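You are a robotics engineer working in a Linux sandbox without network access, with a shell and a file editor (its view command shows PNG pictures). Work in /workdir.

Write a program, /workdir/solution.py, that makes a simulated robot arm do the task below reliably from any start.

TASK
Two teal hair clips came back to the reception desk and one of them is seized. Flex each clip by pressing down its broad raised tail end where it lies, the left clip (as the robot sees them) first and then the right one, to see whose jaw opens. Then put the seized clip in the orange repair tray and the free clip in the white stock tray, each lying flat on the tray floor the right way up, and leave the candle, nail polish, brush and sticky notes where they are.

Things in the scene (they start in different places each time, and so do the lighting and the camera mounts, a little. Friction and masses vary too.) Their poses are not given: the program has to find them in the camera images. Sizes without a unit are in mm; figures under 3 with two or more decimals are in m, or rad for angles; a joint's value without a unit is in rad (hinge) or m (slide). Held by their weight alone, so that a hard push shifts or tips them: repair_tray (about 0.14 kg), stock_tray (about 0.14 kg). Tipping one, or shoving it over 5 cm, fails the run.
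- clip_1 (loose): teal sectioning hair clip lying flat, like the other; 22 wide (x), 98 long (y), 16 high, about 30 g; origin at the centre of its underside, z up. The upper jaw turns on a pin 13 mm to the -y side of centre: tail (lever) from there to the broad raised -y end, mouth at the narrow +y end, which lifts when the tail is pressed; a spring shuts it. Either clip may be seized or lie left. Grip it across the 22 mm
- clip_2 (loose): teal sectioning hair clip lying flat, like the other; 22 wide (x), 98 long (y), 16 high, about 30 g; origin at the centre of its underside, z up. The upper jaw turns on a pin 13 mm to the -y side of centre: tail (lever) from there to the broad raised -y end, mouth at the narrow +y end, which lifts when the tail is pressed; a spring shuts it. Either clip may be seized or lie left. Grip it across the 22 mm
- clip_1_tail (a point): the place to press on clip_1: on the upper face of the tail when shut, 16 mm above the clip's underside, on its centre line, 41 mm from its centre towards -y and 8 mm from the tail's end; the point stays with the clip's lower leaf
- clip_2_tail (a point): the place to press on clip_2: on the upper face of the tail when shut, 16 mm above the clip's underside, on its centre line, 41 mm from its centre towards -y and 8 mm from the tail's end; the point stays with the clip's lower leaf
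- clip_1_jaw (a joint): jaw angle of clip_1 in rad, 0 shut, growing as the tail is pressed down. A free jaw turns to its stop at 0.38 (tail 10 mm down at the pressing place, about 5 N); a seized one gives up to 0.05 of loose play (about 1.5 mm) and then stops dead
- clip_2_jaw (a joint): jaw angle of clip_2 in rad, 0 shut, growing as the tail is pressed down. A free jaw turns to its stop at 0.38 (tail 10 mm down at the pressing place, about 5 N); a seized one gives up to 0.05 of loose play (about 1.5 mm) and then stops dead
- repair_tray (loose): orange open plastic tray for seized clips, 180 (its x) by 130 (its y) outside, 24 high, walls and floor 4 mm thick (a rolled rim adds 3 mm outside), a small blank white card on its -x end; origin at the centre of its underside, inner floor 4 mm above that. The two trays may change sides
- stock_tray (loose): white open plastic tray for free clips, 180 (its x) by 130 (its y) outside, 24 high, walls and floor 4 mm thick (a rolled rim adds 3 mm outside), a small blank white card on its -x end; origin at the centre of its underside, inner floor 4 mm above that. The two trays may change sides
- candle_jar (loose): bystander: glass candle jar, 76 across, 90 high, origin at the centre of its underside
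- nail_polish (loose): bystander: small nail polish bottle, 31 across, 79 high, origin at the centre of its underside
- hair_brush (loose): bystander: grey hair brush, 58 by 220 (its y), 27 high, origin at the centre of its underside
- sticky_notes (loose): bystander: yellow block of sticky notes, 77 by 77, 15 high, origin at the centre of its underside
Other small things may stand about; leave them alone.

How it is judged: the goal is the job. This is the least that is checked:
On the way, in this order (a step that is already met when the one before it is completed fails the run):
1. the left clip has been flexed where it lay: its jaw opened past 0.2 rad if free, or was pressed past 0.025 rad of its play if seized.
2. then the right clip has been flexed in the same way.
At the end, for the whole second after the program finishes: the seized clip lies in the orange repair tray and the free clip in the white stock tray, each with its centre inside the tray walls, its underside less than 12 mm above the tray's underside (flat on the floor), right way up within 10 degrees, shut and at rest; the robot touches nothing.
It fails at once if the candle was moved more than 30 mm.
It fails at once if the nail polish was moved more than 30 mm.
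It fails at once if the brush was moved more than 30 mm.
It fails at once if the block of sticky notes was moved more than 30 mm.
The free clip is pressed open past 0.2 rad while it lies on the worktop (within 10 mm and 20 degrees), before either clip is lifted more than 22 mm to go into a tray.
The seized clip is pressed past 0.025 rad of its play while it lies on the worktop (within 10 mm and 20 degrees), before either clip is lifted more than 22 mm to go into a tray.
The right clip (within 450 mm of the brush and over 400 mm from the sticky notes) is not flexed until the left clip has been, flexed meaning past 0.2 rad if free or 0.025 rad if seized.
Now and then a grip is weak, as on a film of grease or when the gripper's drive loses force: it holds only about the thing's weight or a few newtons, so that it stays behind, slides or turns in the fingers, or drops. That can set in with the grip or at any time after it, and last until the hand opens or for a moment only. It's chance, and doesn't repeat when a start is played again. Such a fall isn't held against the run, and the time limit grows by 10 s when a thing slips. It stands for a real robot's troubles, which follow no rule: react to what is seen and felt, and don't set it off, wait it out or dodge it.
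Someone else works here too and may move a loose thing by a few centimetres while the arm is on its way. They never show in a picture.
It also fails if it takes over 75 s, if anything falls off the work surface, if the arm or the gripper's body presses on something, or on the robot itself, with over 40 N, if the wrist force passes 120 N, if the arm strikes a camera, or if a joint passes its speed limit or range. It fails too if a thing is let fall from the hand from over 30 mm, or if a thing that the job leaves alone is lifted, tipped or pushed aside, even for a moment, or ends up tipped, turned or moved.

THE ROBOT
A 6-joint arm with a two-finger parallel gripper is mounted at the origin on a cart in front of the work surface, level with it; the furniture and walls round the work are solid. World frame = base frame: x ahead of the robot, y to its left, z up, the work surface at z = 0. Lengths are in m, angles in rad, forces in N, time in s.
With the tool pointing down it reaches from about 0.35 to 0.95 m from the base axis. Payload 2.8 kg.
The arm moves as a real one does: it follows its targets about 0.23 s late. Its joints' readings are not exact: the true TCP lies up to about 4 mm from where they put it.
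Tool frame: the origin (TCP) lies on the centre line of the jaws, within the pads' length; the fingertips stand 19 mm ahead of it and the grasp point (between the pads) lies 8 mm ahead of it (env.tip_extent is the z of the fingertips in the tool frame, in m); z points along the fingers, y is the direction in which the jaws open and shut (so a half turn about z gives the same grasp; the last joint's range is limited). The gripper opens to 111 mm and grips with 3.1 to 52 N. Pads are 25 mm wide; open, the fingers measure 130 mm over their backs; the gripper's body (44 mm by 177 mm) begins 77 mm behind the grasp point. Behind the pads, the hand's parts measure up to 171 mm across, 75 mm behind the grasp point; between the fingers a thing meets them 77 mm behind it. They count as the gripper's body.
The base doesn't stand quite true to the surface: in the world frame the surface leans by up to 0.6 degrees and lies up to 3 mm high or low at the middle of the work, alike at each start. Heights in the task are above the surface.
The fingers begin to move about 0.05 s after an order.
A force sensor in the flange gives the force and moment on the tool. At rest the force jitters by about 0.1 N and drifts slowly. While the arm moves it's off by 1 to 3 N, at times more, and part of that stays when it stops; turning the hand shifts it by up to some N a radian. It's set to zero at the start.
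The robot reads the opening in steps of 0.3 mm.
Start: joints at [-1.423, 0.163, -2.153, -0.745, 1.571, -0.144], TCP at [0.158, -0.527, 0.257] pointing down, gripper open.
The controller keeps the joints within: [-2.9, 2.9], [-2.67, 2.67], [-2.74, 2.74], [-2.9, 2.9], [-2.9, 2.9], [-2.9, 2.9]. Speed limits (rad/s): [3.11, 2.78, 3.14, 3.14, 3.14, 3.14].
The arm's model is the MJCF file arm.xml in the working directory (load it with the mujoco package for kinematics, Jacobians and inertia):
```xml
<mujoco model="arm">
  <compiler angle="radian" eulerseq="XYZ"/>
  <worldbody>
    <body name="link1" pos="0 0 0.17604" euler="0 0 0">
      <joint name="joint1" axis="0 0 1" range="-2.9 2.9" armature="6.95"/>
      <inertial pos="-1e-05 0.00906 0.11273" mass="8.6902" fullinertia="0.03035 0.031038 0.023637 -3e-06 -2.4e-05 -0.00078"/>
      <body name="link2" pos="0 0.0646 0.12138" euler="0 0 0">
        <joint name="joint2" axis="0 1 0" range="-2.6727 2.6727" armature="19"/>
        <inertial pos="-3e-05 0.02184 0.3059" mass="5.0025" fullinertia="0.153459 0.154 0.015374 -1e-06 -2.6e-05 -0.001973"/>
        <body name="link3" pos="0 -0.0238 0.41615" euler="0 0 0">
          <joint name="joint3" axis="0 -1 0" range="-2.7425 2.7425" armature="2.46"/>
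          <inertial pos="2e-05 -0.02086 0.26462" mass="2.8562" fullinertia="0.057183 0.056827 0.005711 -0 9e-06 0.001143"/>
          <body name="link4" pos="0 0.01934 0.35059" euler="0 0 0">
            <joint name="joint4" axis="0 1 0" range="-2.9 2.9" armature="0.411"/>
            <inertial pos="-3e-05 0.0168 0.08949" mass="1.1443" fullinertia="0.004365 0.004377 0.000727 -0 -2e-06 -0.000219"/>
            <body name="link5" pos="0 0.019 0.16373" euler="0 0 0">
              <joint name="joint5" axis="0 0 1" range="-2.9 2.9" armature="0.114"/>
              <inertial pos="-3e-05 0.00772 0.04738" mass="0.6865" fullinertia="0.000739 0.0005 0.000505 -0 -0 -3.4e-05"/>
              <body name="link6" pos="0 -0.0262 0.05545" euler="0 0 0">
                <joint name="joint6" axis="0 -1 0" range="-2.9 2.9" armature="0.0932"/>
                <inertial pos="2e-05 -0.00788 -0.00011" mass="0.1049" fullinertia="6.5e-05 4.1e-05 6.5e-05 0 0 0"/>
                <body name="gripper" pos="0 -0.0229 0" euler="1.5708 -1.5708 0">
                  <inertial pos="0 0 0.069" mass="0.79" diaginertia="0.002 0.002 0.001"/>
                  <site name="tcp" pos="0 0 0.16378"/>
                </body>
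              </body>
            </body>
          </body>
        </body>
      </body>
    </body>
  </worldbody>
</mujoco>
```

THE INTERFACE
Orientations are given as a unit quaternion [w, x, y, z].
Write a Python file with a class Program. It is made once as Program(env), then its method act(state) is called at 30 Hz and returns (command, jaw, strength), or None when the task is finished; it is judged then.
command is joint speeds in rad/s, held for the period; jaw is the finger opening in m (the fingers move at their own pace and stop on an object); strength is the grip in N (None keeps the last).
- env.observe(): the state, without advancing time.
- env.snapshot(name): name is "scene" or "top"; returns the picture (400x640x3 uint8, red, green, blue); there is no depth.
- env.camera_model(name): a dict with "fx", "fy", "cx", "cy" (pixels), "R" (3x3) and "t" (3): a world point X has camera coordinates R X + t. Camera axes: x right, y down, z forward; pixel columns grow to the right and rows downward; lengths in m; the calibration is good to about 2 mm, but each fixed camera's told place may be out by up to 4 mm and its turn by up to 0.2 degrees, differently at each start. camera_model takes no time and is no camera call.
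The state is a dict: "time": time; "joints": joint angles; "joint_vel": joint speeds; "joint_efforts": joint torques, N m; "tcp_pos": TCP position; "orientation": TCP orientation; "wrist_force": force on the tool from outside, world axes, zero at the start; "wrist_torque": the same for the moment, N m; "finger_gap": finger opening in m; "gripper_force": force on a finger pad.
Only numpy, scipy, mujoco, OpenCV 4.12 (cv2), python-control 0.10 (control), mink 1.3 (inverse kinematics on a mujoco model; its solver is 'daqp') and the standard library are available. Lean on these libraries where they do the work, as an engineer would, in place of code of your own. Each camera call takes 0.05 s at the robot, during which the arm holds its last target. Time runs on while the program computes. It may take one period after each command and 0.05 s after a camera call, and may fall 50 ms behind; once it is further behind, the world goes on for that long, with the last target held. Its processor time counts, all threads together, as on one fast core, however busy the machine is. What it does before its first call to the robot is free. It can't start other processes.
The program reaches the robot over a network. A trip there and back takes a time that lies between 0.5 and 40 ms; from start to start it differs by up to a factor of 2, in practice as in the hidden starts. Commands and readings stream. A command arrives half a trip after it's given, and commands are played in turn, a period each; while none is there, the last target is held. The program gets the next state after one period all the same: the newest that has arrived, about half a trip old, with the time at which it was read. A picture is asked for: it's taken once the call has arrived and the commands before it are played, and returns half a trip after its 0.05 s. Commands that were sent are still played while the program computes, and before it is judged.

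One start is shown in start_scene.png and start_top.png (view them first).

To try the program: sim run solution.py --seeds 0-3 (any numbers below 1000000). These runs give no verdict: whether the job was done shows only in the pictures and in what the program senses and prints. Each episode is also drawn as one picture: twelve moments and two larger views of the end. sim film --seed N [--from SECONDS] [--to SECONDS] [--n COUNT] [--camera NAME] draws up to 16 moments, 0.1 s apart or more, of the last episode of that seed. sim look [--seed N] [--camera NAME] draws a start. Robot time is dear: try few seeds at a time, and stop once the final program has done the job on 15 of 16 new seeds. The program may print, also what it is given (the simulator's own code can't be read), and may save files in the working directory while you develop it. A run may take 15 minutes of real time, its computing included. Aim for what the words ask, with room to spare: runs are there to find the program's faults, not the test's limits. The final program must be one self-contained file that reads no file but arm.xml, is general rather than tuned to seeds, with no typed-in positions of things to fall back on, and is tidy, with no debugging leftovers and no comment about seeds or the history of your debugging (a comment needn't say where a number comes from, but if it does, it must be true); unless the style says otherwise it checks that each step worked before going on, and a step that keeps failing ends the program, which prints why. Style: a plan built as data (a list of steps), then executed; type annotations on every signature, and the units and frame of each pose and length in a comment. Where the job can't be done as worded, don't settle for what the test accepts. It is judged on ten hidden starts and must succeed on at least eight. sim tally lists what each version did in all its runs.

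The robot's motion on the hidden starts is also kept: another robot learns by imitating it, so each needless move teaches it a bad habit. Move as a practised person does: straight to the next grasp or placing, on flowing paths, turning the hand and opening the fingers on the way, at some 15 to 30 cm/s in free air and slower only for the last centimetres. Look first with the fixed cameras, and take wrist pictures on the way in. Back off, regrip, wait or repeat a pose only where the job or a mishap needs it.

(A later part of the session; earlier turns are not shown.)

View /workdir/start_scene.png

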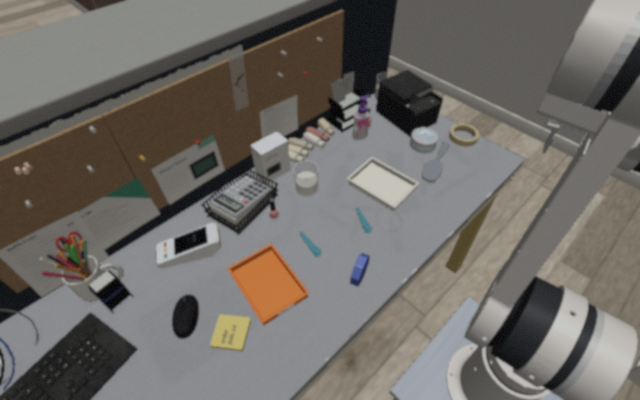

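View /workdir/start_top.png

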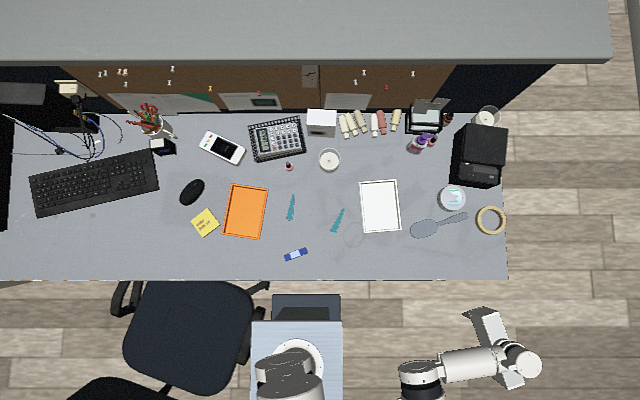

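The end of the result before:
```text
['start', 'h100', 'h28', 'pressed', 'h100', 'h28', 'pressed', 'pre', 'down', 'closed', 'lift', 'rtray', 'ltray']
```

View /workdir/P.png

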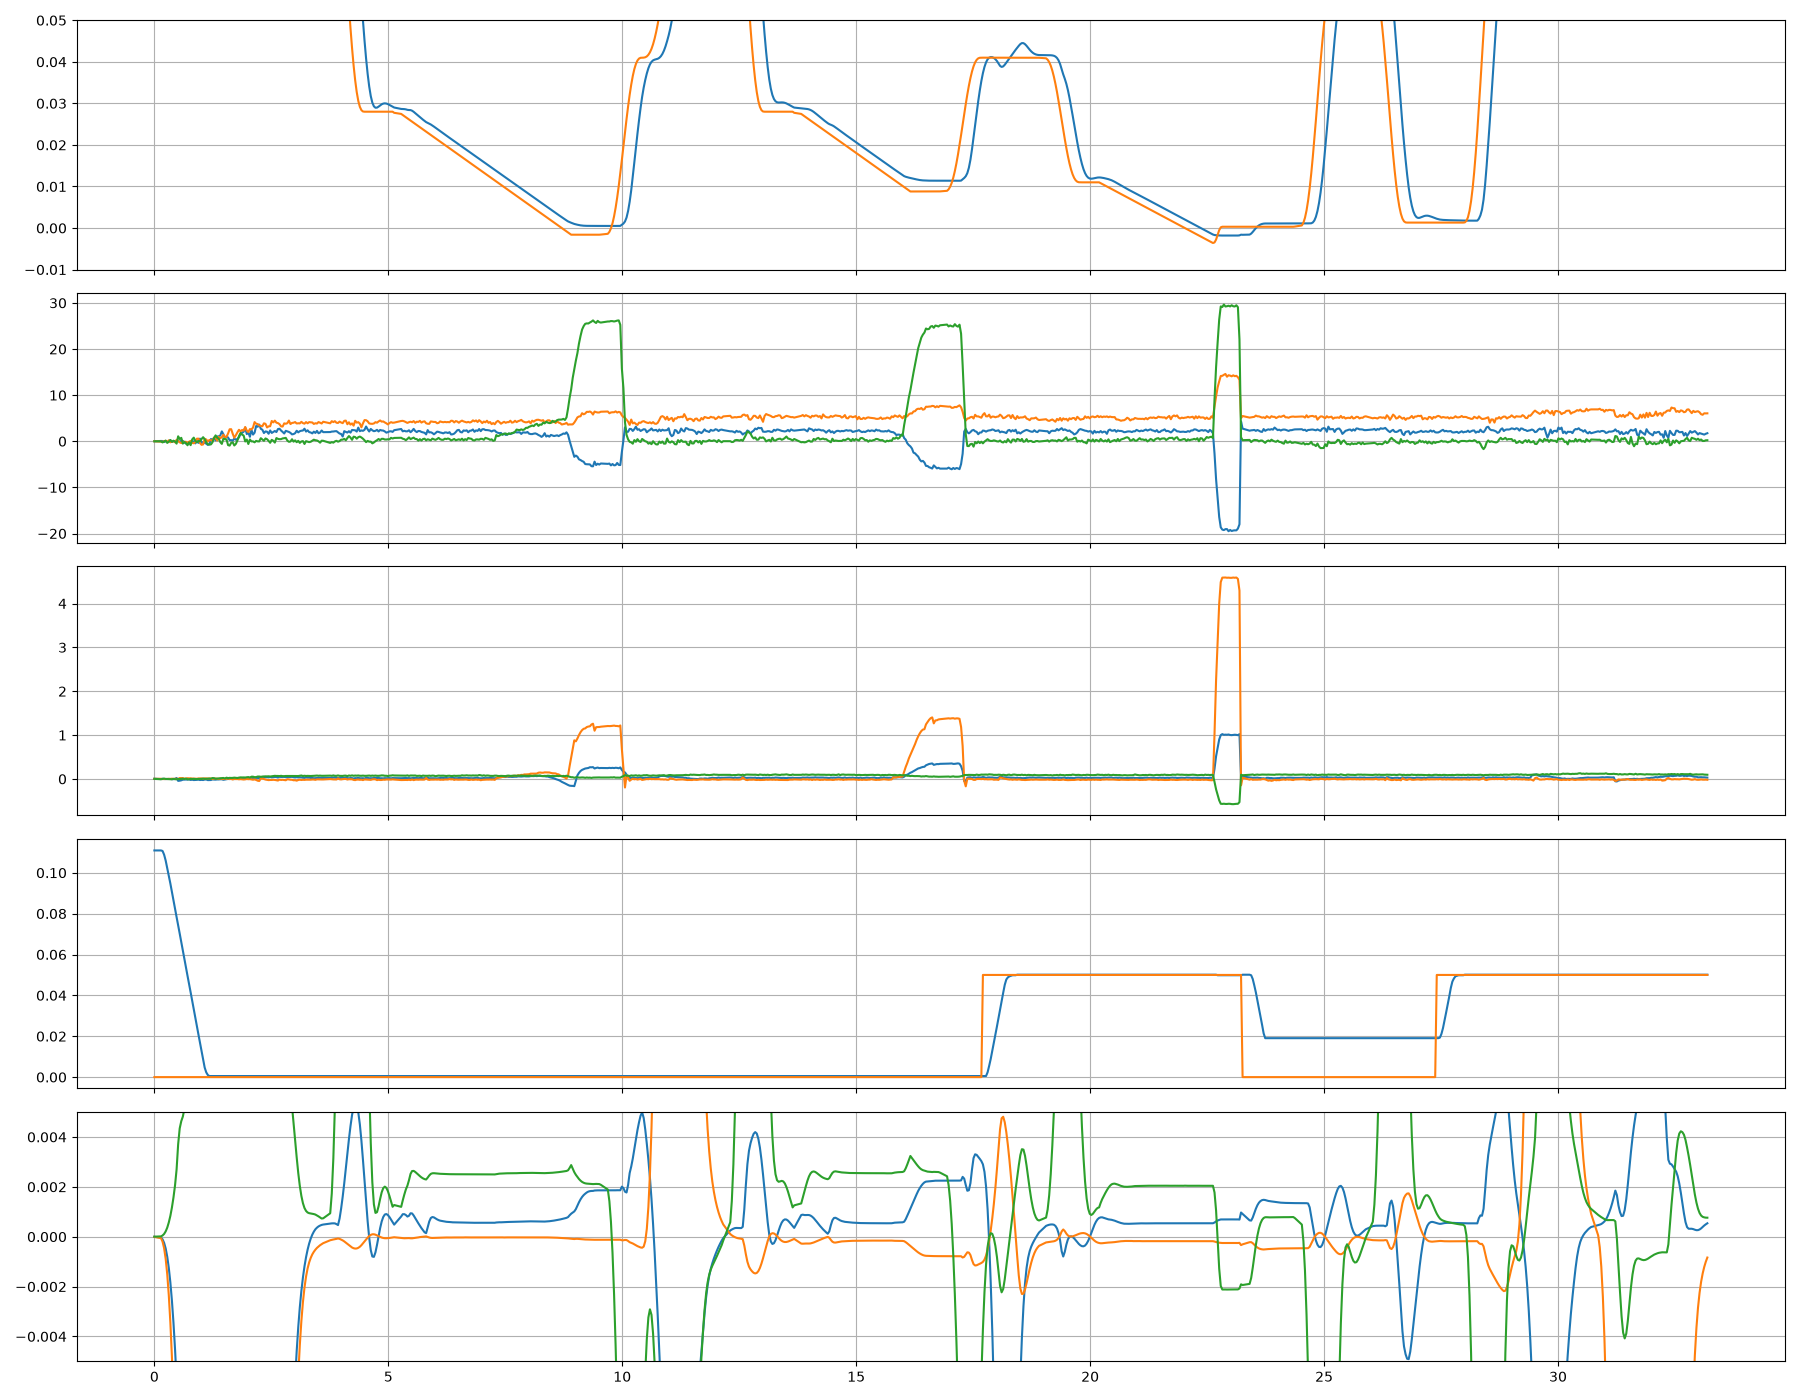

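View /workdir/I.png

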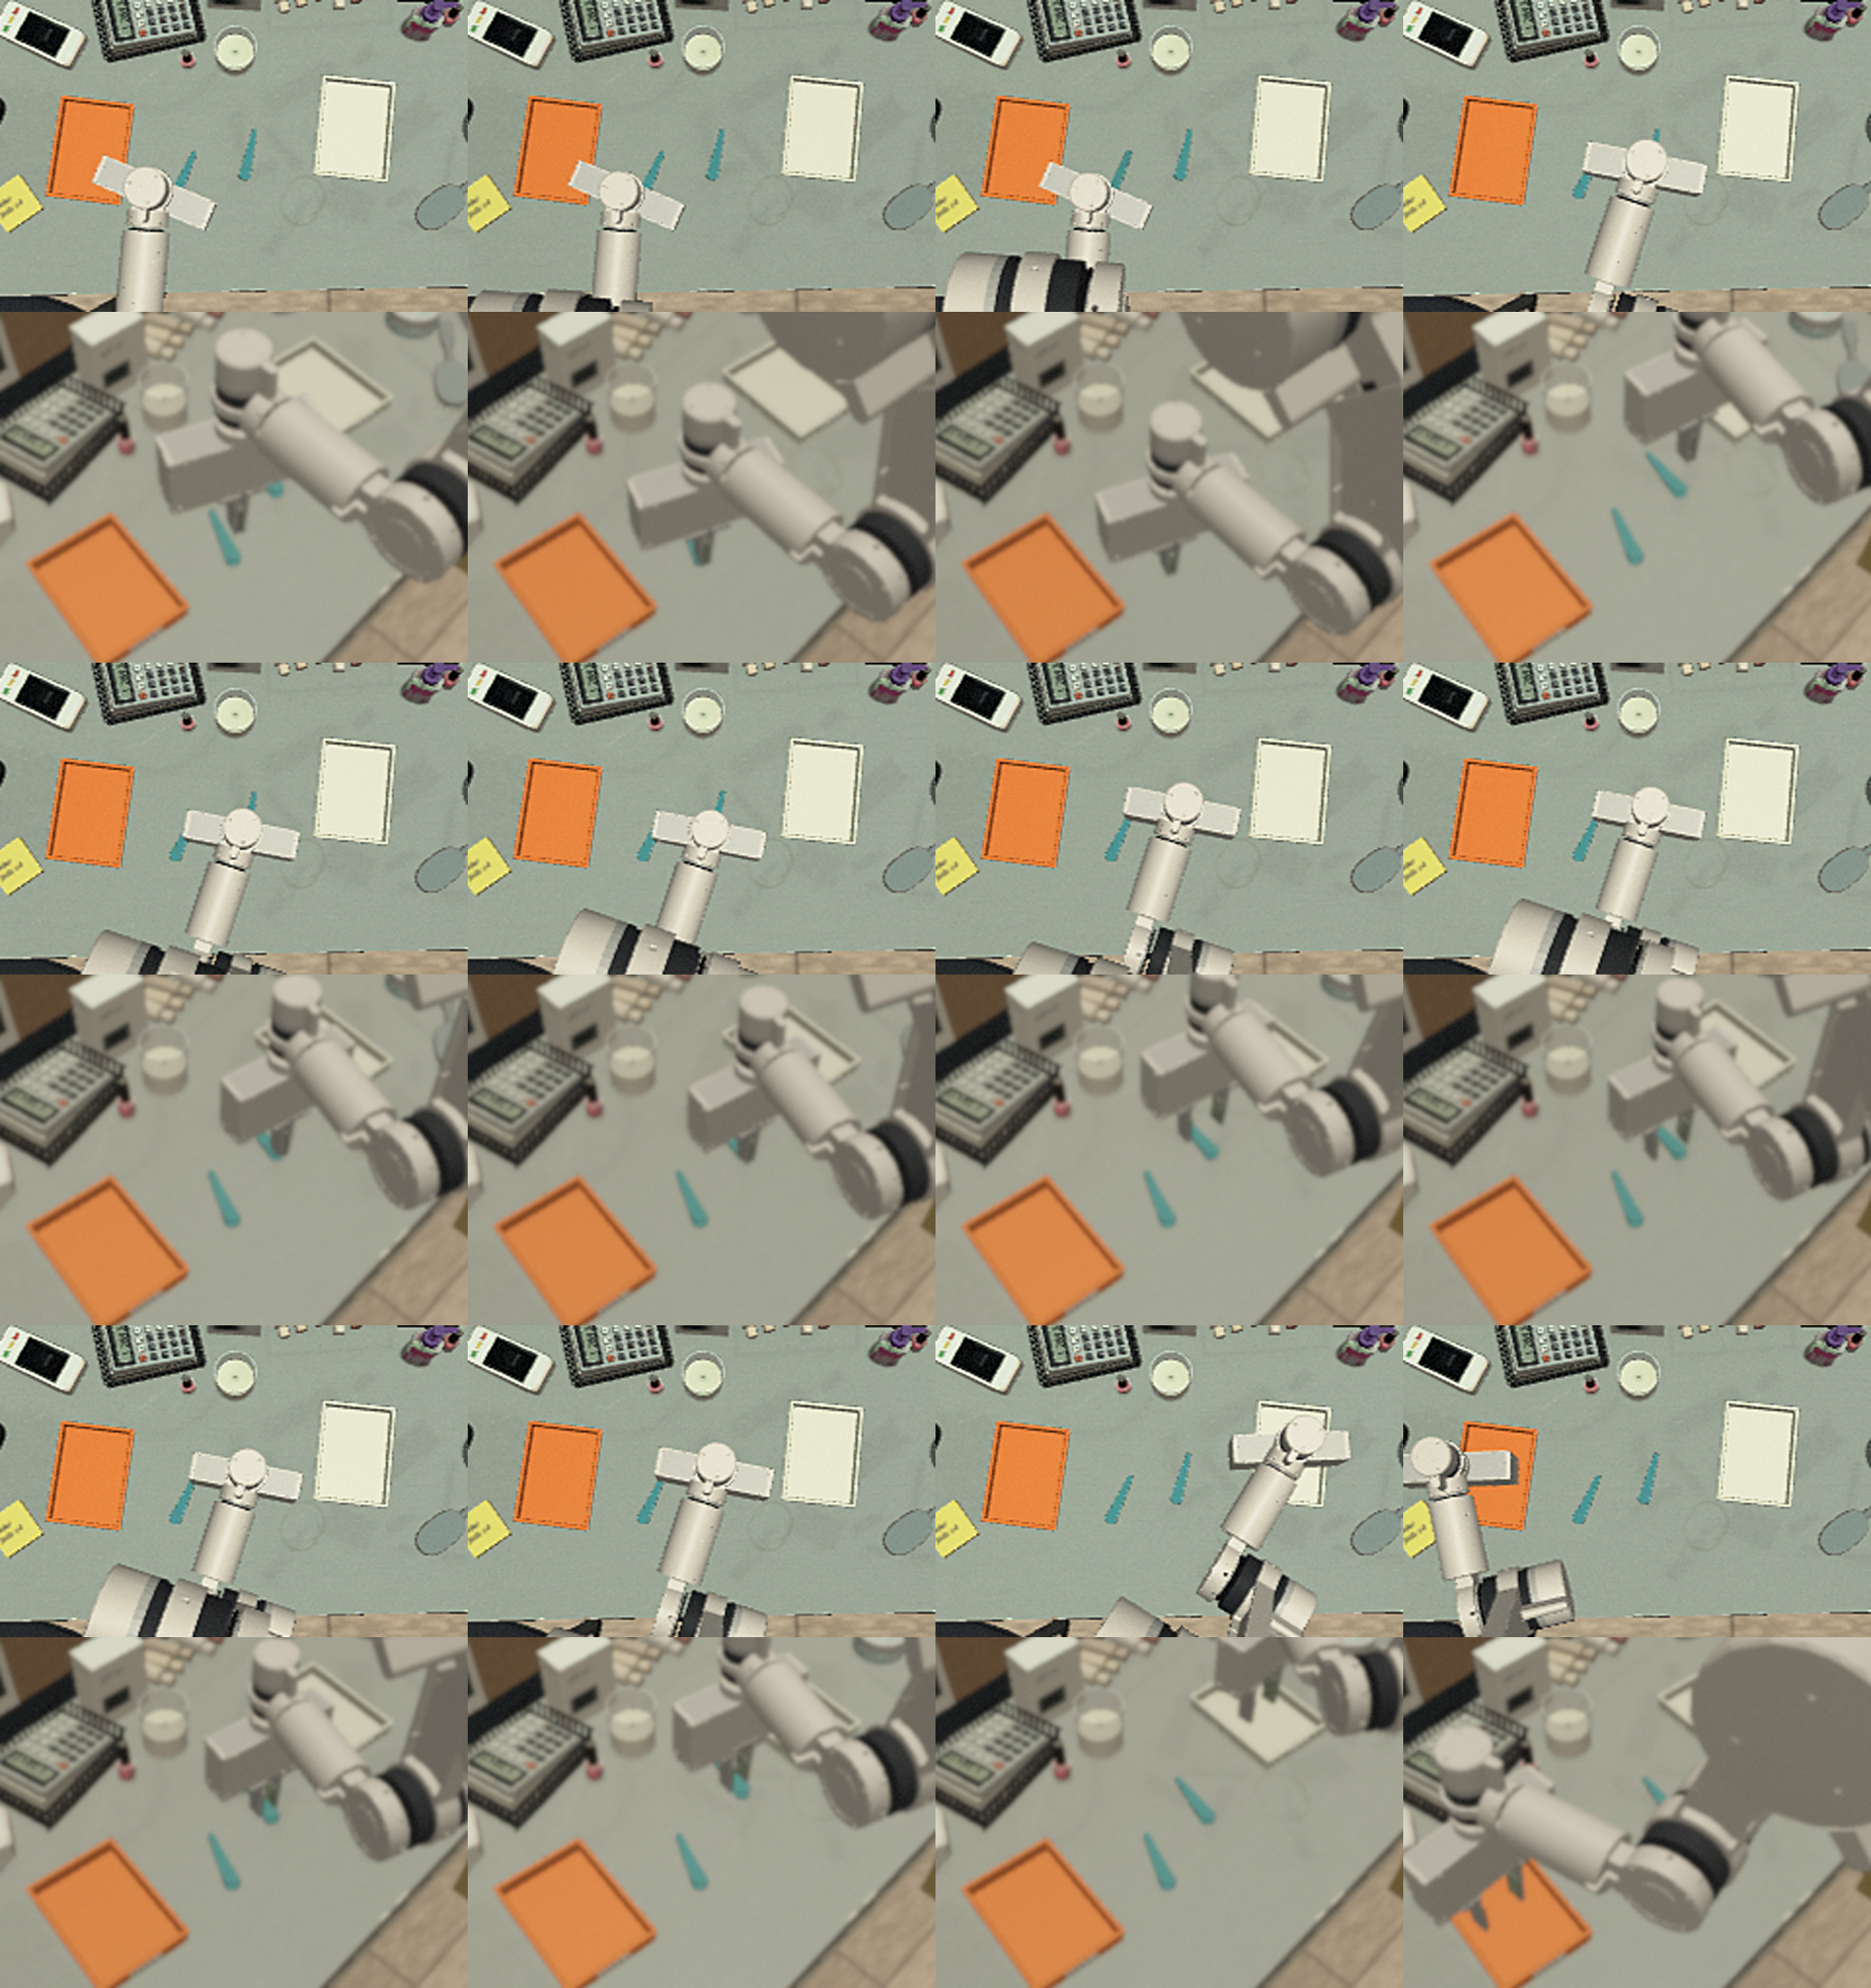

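```bash
cd /workdir; cat > an2.py <<'E'
import pickle,glob,numpy as np
np.set_printoptions(precision=2,suppress=True,linewidth=200)
d=pickle.load(open(sorted(glob.glob('exp/e*'))[-1],'rb'));L=d['log']
for a,b,s in((7,10.3,3),(15.6,17.5,2),(22.4,23.9,1)):
  for l in [l for l in L if a<l['time']<b][::s]:
    print(f"{l['time']:.3f} cmd {l['p'][2]*1e3-19:.2f} z {l['tcp_pos'][2]*1e3-19:.2f}",(l['tcp_pos']-l['p'][:3])[:2]*1e3,l['wrist_force'],l['wrist_torque'],(l['joints']-l['q'])*1e3,l['joint_efforts'][1:4],round(l['finger_gap']*1e3,1))
  print()
for p in d['pics']: print(p['tag'],p['state']['time'])
t=np.array([l['time'] for l in L]);print(np.unique(np.round(np.diff(t),3),return_counts=True))
E
python an2.py
```

```text
7.008 cmd 13.60 z 16.10 [ 0.56 -0.03] [2.6  3.94 0.52] [ 0.02 -0.02  0.08] [ 0.05 -9.13 -0.65  6.96  0.01 -0.02] [-4.29 11.61 -8.53] 0.5
7.108 cmd 12.80 z 15.30 [ 0.56 -0.03] [2.43 4.46 0.62] [ 0.02 -0.01  0.08] [ 0.05 -9.12 -0.67  6.93  0.01 -0.02] [-4.31 11.65 -8.51] 0.5
7.208 cmd 12.00 z 14.50 [ 0.56 -0.03] [2.13 3.72 0.42] [ 0.02 -0.02  0.07] [ 0.05 -9.11 -0.69  6.9   0.01 -0.01] [-4.34 11.59 -8.53] 0.5
7.308 cmd 11.20 z 13.71 [ 0.57 -0.03] [1.99 4.18 1.34] [0.02 0.02 0.08] [ 0.05 -9.11 -0.7   6.84  0.01 -0.01] [-4.32 11.47 -8.51] 0.5
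7.408 cmd 10.40 z 12.93 [ 0.58 -0.03] [1.8  3.81 1.49] [0.04 0.04 0.07] [ 0.06 -9.12 -0.75  6.73  0.01 -0.01] [-4.16 11.57 -8.45] 0.5
7.508 cmd 9.60 z 12.14 [ 0.59 -0.03] [1.38 4.01 1.7 ] [0.05 0.06 0.07] [ 0.06 -9.13 -0.77  6.7   0.01 -0.02] [-4.18 11.43 -8.4 ] 0.5
7.608 cmd 8.80 z 11.34 [ 0.59 -0.03] [1.57 4.46 1.63] [0.05 0.06 0.07] [ 0.06 -9.12 -0.78  6.66  0.01 -0.02] [-4.11 11.38 -8.34] 0.5
7.708 cmd 8.00 z 10.55 [ 0.6  -0.03] [1.99 4.45 2.06] [0.05 0.07 0.08] [ 0.05 -9.11 -0.79  6.62  0.02 -0.01] [-4.04 11.36 -8.33] 0.5
7.808 cmd 7.20 z 9.75 [ 0.61 -0.03] [1.95 4.47 2.42] [0.06 0.08 0.07] [ 0.05 -9.1  -0.81  6.56  0.02 -0.01] [-3.97 11.26 -8.24] 0.5
7.908 cmd 6.40 z 8.96 [ 0.62 -0.03] [1.89 4.18 2.58] [0.06 0.1  0.08] [ 0.06 -9.09 -0.82  6.52  0.02 -0.02] [-3.86 11.24 -8.18] 0.5
8.008 cmd 5.60 z 8.16 [ 0.61 -0.03] [1.65 4.32 3.14] [0.06 0.11 0.07] [ 0.06 -9.08 -0.84  6.48  0.02 -0.01] [-3.8  11.21 -8.18] 0.5
8.108 cmd 4.80 z 7.36 [ 0.61 -0.03] [1.65 4.26 3.29] [0.07 0.12 0.08] [ 0.06 -9.07 -0.86  6.46  0.02 -0.02] [-3.79 11.22 -8.08] 0.5
8.208 cmd 4.00 z 6.56 [ 0.61 -0.03] [1.36 4.66 3.34] [0.07 0.14 0.07] [ 0.06 -9.06 -0.88  6.43  0.02 -0.01] [-3.69 11.15 -8.04] 0.5
8.308 cmd 3.20 z 5.75 [ 0.61 -0.03] [1.2  4.57 4.04] [0.06 0.14 0.07] [ 0.06 -9.04 -0.9   6.41  0.02 -0.01] [-3.69 11.1  -7.95] 0.5
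8.408 cmd 2.40 z 4.95 [ 0.62 -0.03] [1.22 4.54 4.05] [0.06 0.15 0.07] [ 0.06 -9.03 -0.91  6.37  0.02 -0.01] [-3.55 11.01 -7.98] 0.5
8.508 cmd 1.60 z 4.17 [ 0.64 -0.03] [1.24 4.09 4.44] [0.02 0.13 0.07] [ 0.06 -9.02 -0.9   6.31  0.01 -0.01] [-3.53 10.85 -7.85] 0.5
8.608 cmd 0.80 z 3.38 [ 0.67 -0.04] [1.29 4.32 4.58] [-0.01  0.11  0.07] [ 0.06 -9.01 -0.89  6.23 -0.01 -0.01] [-3.35 10.66 -7.84] 0.5
8.708 cmd 0.00 z 2.61 [ 0.71 -0.05] [1.47 3.64 4.72] [-0.07  0.07  0.06] [ 0.05 -9.02 -0.86  6.14 -0.03 -0.01] [-3.26 10.49 -7.66] 0.5
8.808 cmd -0.80 z 1.84 [ 0.76 -0.06] [1.94 3.99 5.18] [-0.12  0.01  0.07] [ 0.05 -9.02 -0.83  6.04 -0.05 -0.01] [-3.14 10.18 -7.48] 0.5
8.908 cmd -1.60 z 1.27 [ 0.92 -0.08] [-1.09  3.65 11.25] [-0.16  0.49  0.04] [ 0.05 -9.14 -0.94  5.15 -0.09 -0.  ] [-1.74 10.67 -6.62] 0.5
9.008 cmd -1.60 z 0.88 [ 1.11 -0.09] [-3.1   4.58 17.49] [-0.04  0.86  0.04] [ 0.06 -6.32 -0.67  1.29 -0.04 -0.  ] [ 0.56 11.18 -5.66] 0.5
9.108 cmd -1.60 z 0.65 [ 1.5 -0.1] [-4.07  5.42 22.84] [0.18 1.07 0.03] [ 0.08 -3.88 -0.12 -2.32  0.04  0.  ] [ 0.13 10.83 -4.71] 0.5
9.208 cmd -1.60 z 0.54 [ 1.73 -0.11] [-4.94  6.01 25.47] [0.24 1.15 0.03] [ 0.09 -2.56  0.18 -4.34  0.06 -0.  ] [ 1.46 10.91 -4.21] 0.5
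9.308 cmd -1.60 z 0.52 [ 1.83 -0.12] [-5.01  6.46 25.75] [0.27 1.2  0.03] [ 0.09 -2.12  0.31 -5.07  0.07  0.  ] [ 2.76 10.93 -4.17] 0.5
9.408 cmd -1.60 z 0.51 [ 1.85 -0.12] [-4.42  6.44 25.87] [0.24 1.1  0.03] [ 0.08 -1.97  0.33 -5.34  0.07  0.  ] [ 3.09 11.1  -4.17] 0.5
9.508 cmd -1.60 z 0.51 [ 1.86 -0.12] [-5.05  6.24 25.83] [0.25 1.18 0.04] [ 0.09 -1.9   0.32 -5.49  0.07  0.  ] [ 3.11 11.14 -4.13] 0.5
9.725 cmd -0.92 z 0.51 [ 1.86 -0.12] [-4.84  6.08 25.98] [0.25 1.21 0.03] [ 0.09  0.9   0.85 -7.78  0.07  0.  ] [ 3.16 11.16 -4.13] 0.5
9.825 cmd 2.81 z 0.51 [ 1.86 -0.12] [-5.22  6.3  25.98] [0.25 1.22 0.04] [  0.09  15.96   3.7  -20.     0.07   0.  ] [-1.59 10.84 -3.7 ] 0.5
9.925 cmd 10.12 z 0.51 [ 1.86 -0.12] [-5.13  6.38 26.21] [0.24 1.2  0.03] [  0.09  45.81   8.84 -44.71   0.07   0.  ] [-36.37   8.22  -0.7 ] 0.5
10.025 cmd 19.70 z 1.08 [ 1.95 -0.14] [ 0.21  5.28 11.52] [0.16 0.26 0.07] [  0.06  82.37  14.68 -74.83   0.06  -0.01] [-79.36   1.74   2.79] 0.5
10.125 cmd 29.28 z 4.12 [ 2.08 -0.17] [2.07 4.24 0.42] [0.04 0.03 0.08] [  0.05 105.25  19.38 -88.46   0.01  -0.02] [-91.1   -9.21   0.53] 0.5
10.225 cmd 36.59 z 12.35 [ 3.13 -0.27] [ 2.24  3.88 -0.52] [0.03 0.   0.08] [  0.05 103.02  19.14 -87.51   0.    -0.02] [-70.01  -9.18   0.29] 0.5

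15.625 cmd 13.07 z 15.61 [ 0.54 -0.16] [ 2.21  4.94 -0.12] [ 0.03 -0.01  0.09] [ 0.07 -8.05 -0.49  6.04  0.01  0.01] [-5.99 13.94 -8.52] 0.5
15.692 cmd 12.53 z 15.08 [ 0.54 -0.16] [2.37 5.06 0.01] [ 0.03 -0.02  0.1 ] [ 0.07 -8.04 -0.5   6.03  0.01  0.01] [-6.06 13.91 -8.56] 0.5
15.758 cmd 12.00 z 14.54 [ 0.54 -0.15] [2.   5.41 0.08] [ 0.02 -0.01  0.09] [ 0.08 -8.04 -0.51  6.01  0.01  0.01] [-6.12 13.88 -8.54] 0.5
15.825 cmd 11.47 z 14.04 [ 0.56 -0.16] [1.75 5.6  0.55] [0.04 0.03 0.09] [ 0.07 -8.06 -0.52  5.9   0.    0.01] [-5.92 13.83 -8.47] 0.5
15.892 cmd 10.93 z 13.52 [ 0.57 -0.17] [1.45 5.3  0.56] [0.04 0.05 0.08] [ 0.07 -8.08 -0.54  5.87 -0.    0.01] [-5.82 13.79 -8.39] 0.5
15.958 cmd 10.40 z 12.99 [ 0.57 -0.17] [1.27 5.28 1.36] [0.04 0.05 0.09] [ 0.07 -8.09 -0.55  5.86  0.    0.01] [-5.72 13.78 -8.4 ] 0.5
16.025 cmd 9.87 z 12.49 [ 0.6  -0.18] [0.69 5.48 3.52] [0.05 0.16 0.09] [ 0.07 -8.11 -0.55  5.75 -0.    0.01] [-5.69 13.82 -8.24] 0.5
16.092 cmd 9.33 z 12.23 [ 0.84 -0.27] [-0.43  5.44  7.46] [0.1  0.36 0.07] [ 0.08 -8.24 -0.51  4.85 -0.01  0.01] [-4.   13.49 -7.32] 0.5
16.158 cmd 8.80 z 12.04 [ 1.13 -0.37] [-1.11  6.04 11.08] [0.14 0.55 0.07] [ 0.08 -8.52 -0.43  4.   -0.02  0.02] [-2.28 13.28 -6.8 ] 0.5
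16.225 cmd 8.80 z 11.87 [ 1.42 -0.48] [-2.47  6.46 14.91] [0.18 0.72 0.07] [ 0.08 -6.93 -0.05  1.55 -0.03  0.02] [-0.73 13.13 -6.11] 0.5
16.292 cmd 8.80 z 11.70 [ 1.7  -0.58] [-2.99  6.92 18.47] [0.22 0.89 0.07] [ 0.08 -5.35  0.33 -0.87 -0.04  0.02] [-0.22 12.93 -5.49] 0.5
16.358 cmd 8.80 z 11.55 [ 1.95 -0.67] [-3.98  7.   21.37] [0.25 1.04 0.06] [ 0.08 -4.    0.65 -2.96 -0.05  0.02] [-0.47 12.69 -4.92] 0.5
16.425 cmd 8.80 z 11.47 [ 2.12 -0.74] [-4.25  6.85 23.12] [0.27 1.13 0.06] [ 0.08 -3.11  0.88 -4.35 -0.05  0.02] [ 0.33 12.59 -4.55] 0.5
16.492 cmd 8.80 z 11.43 [ 2.21 -0.77] [-5.34  7.49 24.45] [0.31 1.25 0.07] [ 0.08 -2.66  0.98 -5.09 -0.06  0.02] [ 1.34 12.66 -4.51] 0.5
16.558 cmd 8.80 z 11.41 [ 2.22 -0.77] [-5.63  7.52 24.36] [0.34 1.35 0.05] [ 0.09 -2.47  0.98 -5.41 -0.05  0.02] [ 2.03 12.8  -4.54] 0.5
16.625 cmd 8.80 z 11.39 [ 2.23 -0.77] [-5.92  7.67 24.98] [0.35 1.4  0.05] [ 0.08 -2.38  0.97 -5.57 -0.06  0.02] [ 2.38 12.91 -4.53] 0.5
16.692 cmd 8.80 z 11.40 [ 2.25 -0.78] [-5.54  7.36 25.08] [0.33 1.33 0.05] [ 0.09 -2.32  0.98 -5.71 -0.06  0.02] [ 2.44 12.84 -4.55] 0.5
16.758 cmd 8.80 z 11.39 [ 2.25 -0.78] [-5.74  7.41 24.88] [0.34 1.36 0.05] [ 0.09 -2.28  0.98 -5.78 -0.06  0.02] [ 2.46 12.94 -4.47] 0.5
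16.942 cmd 8.96 z 11.39 [ 2.25 -0.78] [-5.92  7.55 25.31] [0.35 1.38 0.05] [ 0.09 -1.65  1.07 -6.34 -0.06  0.02] [ 2.56 12.91 -4.52] 0.5
17.008 cmd 9.94 z 11.39 [ 2.25 -0.78] [-5.93  7.53 25.11] [0.35 1.38 0.05] [ 0.09  1.89  1.64 -9.31 -0.06  0.03] [ 2.38 12.89 -4.51] 0.5
17.075 cmd 12.13 z 11.39 [ 2.25 -0.78] [-5.8   7.27 24.88] [0.34 1.39 0.06] [  0.08   9.8    2.87 -16.    -0.06   0.02] [-0.68 12.69 -4.27] 0.5
17.142 cmd 15.56 z 11.39 [ 2.25 -0.78] [-5.81  7.4  25.02] [0.35 1.38 0.05] [  0.09  22.21   4.7  -26.57  -0.06   0.02] [-12.87  12.    -3.18] 0.5
17.208 cmd 19.96 z 11.39 [ 2.25 -0.78] [-6.05  7.79 25.28] [0.35 1.37 0.05] [  0.08  38.2    6.88 -40.38  -0.06   0.02] [-39.68  10.33  -0.52] 0.5
17.275 cmd 24.90 z 11.73 [ 2.4  -0.83] [-2.69  6.4  16.52] [0.18 0.75 0.07] [  0.07  55.36   9.1  -55.86  -0.03   0.02] [-66.62   7.64   3.42] 0.5
17.342 cmd 29.84 z 12.47 [ 2.08 -0.71] [2.68 4.48 1.52] [-0.05 -0.17  0.09] [  0.07  68.29  11.07 -63.82  -0.     0.01] [-75.99   4.01   1.31] 0.5
17.408 cmd 34.24 z 14.51 [ 1.86 -0.64] [ 1.72  4.99 -1.04] [0.04 0.   0.09] [  0.07  74.14  12.55 -64.64   0.01   0.01] [-82.89  -1.49   0.03] 0.5
17.475 cmd 37.67 z 18.96 [ 2.7  -0.93] [ 2.35  5.31 -0.55] [ 0.03 -0.    0.09] [  0.07  70.95  13.61 -60.9    0.01   0.01] [-75.94  -8.72   0.08] 0.5

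22.425 cmd -2.40 z -0.36 [ 0.54 -0.18] [2.29 5.16 0.12] [ 0.02 -0.02  0.09] [ 0.02 -5.52 -0.35  3.65  0.01 -0.  ] [-8.38 15.01 -8.51] 50.1
22.458 cmd -2.60 z -0.56 [ 0.54 -0.18] [2.42 4.85 0.49] [ 0.02 -0.02  0.1 ] [ 0.02 -5.52 -0.35  3.65  0.01 -0.  ] [-8.48 14.94 -8.54] 50.1
22.492 cmd -2.80 z -0.76 [ 0.54 -0.18] [2.26 5.15 0.92] [ 0.02 -0.02  0.09] [ 0.02 -5.52 -0.36  3.64  0.01 -0.  ] [-8.49 14.92 -8.55] 50.1
22.525 cmd -3.00 z -0.96 [ 0.54 -0.18] [1.99 4.85 0.75] [ 0.02 -0.02  0.09] [ 0.02 -5.52 -0.36  3.64  0.   -0.  ] [-8.53 14.93 -8.5 ] 50.1
22.558 cmd -3.20 z -1.16 [ 0.54 -0.18] [2.47 4.87 0.9 ] [ 0.03 -0.03  0.09] [ 0.02 -5.51 -0.36  3.64  0.   -0.  ] [-8.51 14.98 -8.56] 50.1
22.592 cmd -3.40 z -1.36 [ 0.54 -0.18] [2.2  5.41 0.99] [ 0.03 -0.03  0.09] [ 0.02 -5.52 -0.37  3.63  0.01 -0.  ] [-8.54 15.   -8.56] 50.1
22.625 cmd -3.60 z -1.56 [ 0.54 -0.18] [1.74 5.09 0.7 ] [ 0.02 -0.03  0.09] [ 0.02 -5.52 -0.37  3.63  0.   -0.  ] [-8.52 14.91 -8.54] 50.1
22.658 cmd -3.46 z -1.69 [ 0.57 -0.19] [-2.65  7.53  9.11] [ 0.23  1.03 -0.07] [ 0.03 -4.48 -0.22  2.5  -0.05  0.07] [-7.94 15.26 -8.1 ] 50.1
22.692 cmd -2.78 z -1.72 [ 0.61 -0.21] [-8.22  9.7  16.07] [ 0.52  2.25 -0.24] [ 0.05 -1.77  0.13 -0.4  -0.09  0.73] [-6.05 15.65 -7.59] 50.1
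22.725 cmd -1.64 z -1.76 [ 0.65 -0.23] [-12.27  11.69  21.43] [ 0.71  3.15 -0.36] [ 0.06  2.29  0.78 -4.21 -0.13  1.34] [-4.26 15.87 -7.49] 49.9
22.758 cmd -0.51 z -1.78 [ 0.67 -0.24] [-16.42  12.98  26.38] [ 0.9   4.   -0.49] [ 0.06  6.28  1.43 -7.87 -0.17  1.52] [-3.39 16.05 -7.4 ] 49.9
22.792 cmd 0.18 z -1.80 [ 0.69 -0.25] [-18.66  14.15  29.25] [ 1.    4.49 -0.56] [  0.07   8.69   1.81 -10.12  -0.19   1.81] [-4.62 16.02 -7.24] 49.9
22.825 cmd 0.31 z -1.80 [ 0.69 -0.25] [-19.16  14.19  29.11] [ 1.02  4.59 -0.57] [  0.07   9.18   1.88 -10.57  -0.2    1.9 ] [-8.88 15.69 -7.03] 49.9
22.858 cmd 0.31 z -1.80 [ 0.69 -0.25] [-19.26  14.41  29.65] [ 1.01  4.59 -0.56] [  0.07   9.18   1.88 -10.57  -0.2    1.9 ] [-17.34  15.13  -6.42] 49.9
22.892 cmd 0.31 z -1.80 [ 0.69 -0.25] [-19.05  14.6   29.23] [ 1.01  4.59 -0.57] [  0.07   9.17   1.88 -10.56  -0.2    1.9 ] [-26.33  14.37  -5.54] 49.9
22.925 cmd 0.31 z -1.80 [ 0.69 -0.25] [-19.05  13.99  29.29] [ 1.01  4.59 -0.57] [  0.07   9.18   1.88 -10.56  -0.21   1.9 ] [-33.71  13.74  -4.7 ] 49.9
22.958 cmd 0.31 z -1.80 [ 0.69 -0.25] [-19.5   14.32  29.39] [ 1.01  4.59 -0.56] [  0.07   9.18   1.88 -10.57  -0.2    1.9 ] [-39.26  13.3   -3.9 ] 49.9
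22.992 cmd 0.31 z -1.80 [ 0.69 -0.25] [-19.23  14.23  29.24] [ 1.    4.59 -0.57] [  0.07   9.18   1.88 -10.57  -0.2    1.9 ] [-43.38  12.81  -3.16] 49.9
23.025 cmd 0.31 z -1.80 [ 0.69 -0.25] [-19.46  14.09  29.5 ] [ 1.    4.59 -0.57] [  0.07   9.17   1.88 -10.56  -0.2    1.9 ] [-46.59  12.51  -2.63] 49.9
23.058 cmd 0.31 z -1.80 [ 0.69 -0.25] [-19.35  14.3   29.27] [ 1.    4.59 -0.57] [  0.07   9.18   1.88 -10.56  -0.2    1.9 ] [-48.87  12.32  -2.24] 49.9
23.092 cmd 0.31 z -1.80 [ 0.69 -0.25] [-19.31  14.11  29.22] [ 1.01  4.59 -0.57] [  0.07   9.17   1.88 -10.56  -0.21   1.9 ] [-50.6   12.06  -1.87] 49.9
23.125 cmd 0.31 z -1.80 [ 0.69 -0.25] [-19.32  14.19  29.49] [ 1.01  4.59 -0.57] [  0.07   9.17   1.88 -10.57  -0.21   1.9 ] [-51.89  11.91  -1.58] 49.9
23.158 cmd 0.31 z -1.80 [ 0.69 -0.25] [-18.93  13.89  29.08] [ 1.    4.56 -0.57] [  0.07   9.16   1.88 -10.55  -0.2    1.89] [-51.76  11.81  -1.41] 49.9
23.192 cmd 0.31 z -1.76 [ 0.69 -0.25] [-18.    13.31  22.08] [ 1.02  4.29 -0.53] [  0.06   9.02   1.85 -10.41  -0.16   1.88] [-50.2   11.73  -1.24] 49.9
23.225 cmd 0.31 z -1.59 [ 0.97 -0.34] [4.29 5.02 0.87] [ 0.02 -0.14  0.1 ] [  0.     8.93   2.29 -10.5    0.02   1.61] [-51.42  11.59  -1.08] 49.9
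23.258 cmd 0.31 z -1.62 [ 0.91 -0.31] [2.74 5.47 0.24] [0.06 0.03 0.09] [  0.02   8.92   2.2  -10.44   0.02   1.61] [-52.59  11.65  -1.03] 50.1
23.408 cmd 0.31 z -1.58 [ 0.66 -0.22] [2.29 5.13 0.29] [ 0.03 -0.02  0.1 ] [ 0.02  7.61  2.16 -7.54  0.01  1.61] [-60.38   9.64  -0.25] 50.1
23.442 cmd 0.31 z -1.34 [ 0.65 -0.22] [ 2.37  5.19 -0.17] [ 0.03 -0.    0.1 ] [ 0.02  6.59  2.16 -6.13  0.01  1.61] [-58.54   9.28  -0.49] 49.9
23.475 cmd 0.31 z -0.93 [ 0.77 -0.26] [2.4  5.26 0.12] [ 0.03 -0.02  0.1 ] [ 0.02  5.44  2.16 -5.23  0.01  1.61] [-56.56   8.74  -0.31] 48.0
23.508 cmd 0.31 z -0.46 [ 0.95 -0.32] [2.46 5.3  0.29] [ 0.03 -0.02  0.09] [ 0.02  4.3   2.16 -4.61  0.01  1.61] [-54.79   8.3   -0.23] 44.9
23.542 cmd 0.31 z -0.02 [ 1.12 -0.38] [2.25 5.57 0.27] [ 0.03 -0.02  0.1 ] [ 0.02  3.25  2.17 -4.1   0.01  1.61] [-53.61   7.83  -0.23] 41.5
23.575 cmd 0.31 z 0.36 [ 1.26 -0.43] [2.44 5.41 0.22] [ 0.03 -0.02  0.1 ] [ 0.02  2.34  2.17 -3.61  0.01  1.61] [-52.98   7.37  -0.18] 37.6
23.608 cmd 0.31 z 0.65 [ 1.37 -0.47] [ 2.29  5.4  -0.02] [ 0.02 -0.01  0.1 ] [ 0.02  1.61  2.17 -3.17  0.01  1.61] [-52.79   6.95  -0.2 ] 33.7
23.642 cmd 0.31 z 0.85 [ 1.43 -0.49] [2.1  5.26 0.16] [ 0.02 -0.01  0.1 ] [ 0.02  1.06  2.16 -2.79 -0.    1.61] [-52.98   6.51  -0.14] 29.8
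23.675 cmd 0.31 z 0.99 [ 1.47 -0.51] [2.03 5.13 0.16] [ 0.02 -0.    0.1 ] [ 0.02  0.67  2.16 -2.46 -0.    1.17] [-53.38   6.09  -0.16] 25.6
23.708 cmd 0.31 z 1.07 [ 1.48 -0.51] [ 2.65  5.21 -0.09] [ 0.02 -0.    0.1 ] [ 0.02  0.41  2.17 -2.18 -0.    0.76] [-53.93   5.61  -0.19] 21.4
23.742 cmd 0.31 z 1.10 [ 1.47 -0.51] [ 2.26  5.03 -0.34] [ 0.01 -0.01  0.1 ] [ 0.02  0.25  2.16 -1.93  0.    0.76] [-54.39   5.17  -0.23] 19.1
23.775 cmd 0.31 z 1.10 [ 1.45 -0.5 ] [2.46 5.44 0.  ] [ 0.03 -0.02  0.1 ] [ 0.02  0.15  2.17 -1.69  0.01  0.76] [-54.92   4.64  -0.31] 19.1
23.808 cmd 0.31 z 1.09 [ 1.44 -0.49] [2.58 5.21 0.17] [ 0.03 -0.04  0.1 ] [ 0.02  0.1   2.17 -1.54  0.01  0.76] [-55.24   4.23  -0.22] 19.1
23.842 cmd 0.31 z 1.09 [ 1.42 -0.49] [ 2.5   5.07 -0.01] [ 0.02 -0.03  0.1 ] [ 0.02  0.06  2.16 -1.44  0.01  0.75] [-55.47   3.72  -0.17] 19.1
23.875 cmd 0.31 z 1.09 [ 1.42 -0.49] [2.63 5.44 0.34] [ 0.02 -0.04  0.1 ] [ 0.02  0.02  2.17 -1.34  0.    0.76] [-55.52   3.27  -0.11] 19.1

start 0.1083
h100 3.725
h28 5.2417
pressed 9.6583
h100 12.275
h28 13.7917
pressed 16.9083
pre 19.025
down 23.375
closed 24.4917
lift 26.0083
rtray 30.825
ltray 33.3417
(array([0.03, 0.14, 0.15]), array([942,   1,  11]))
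```

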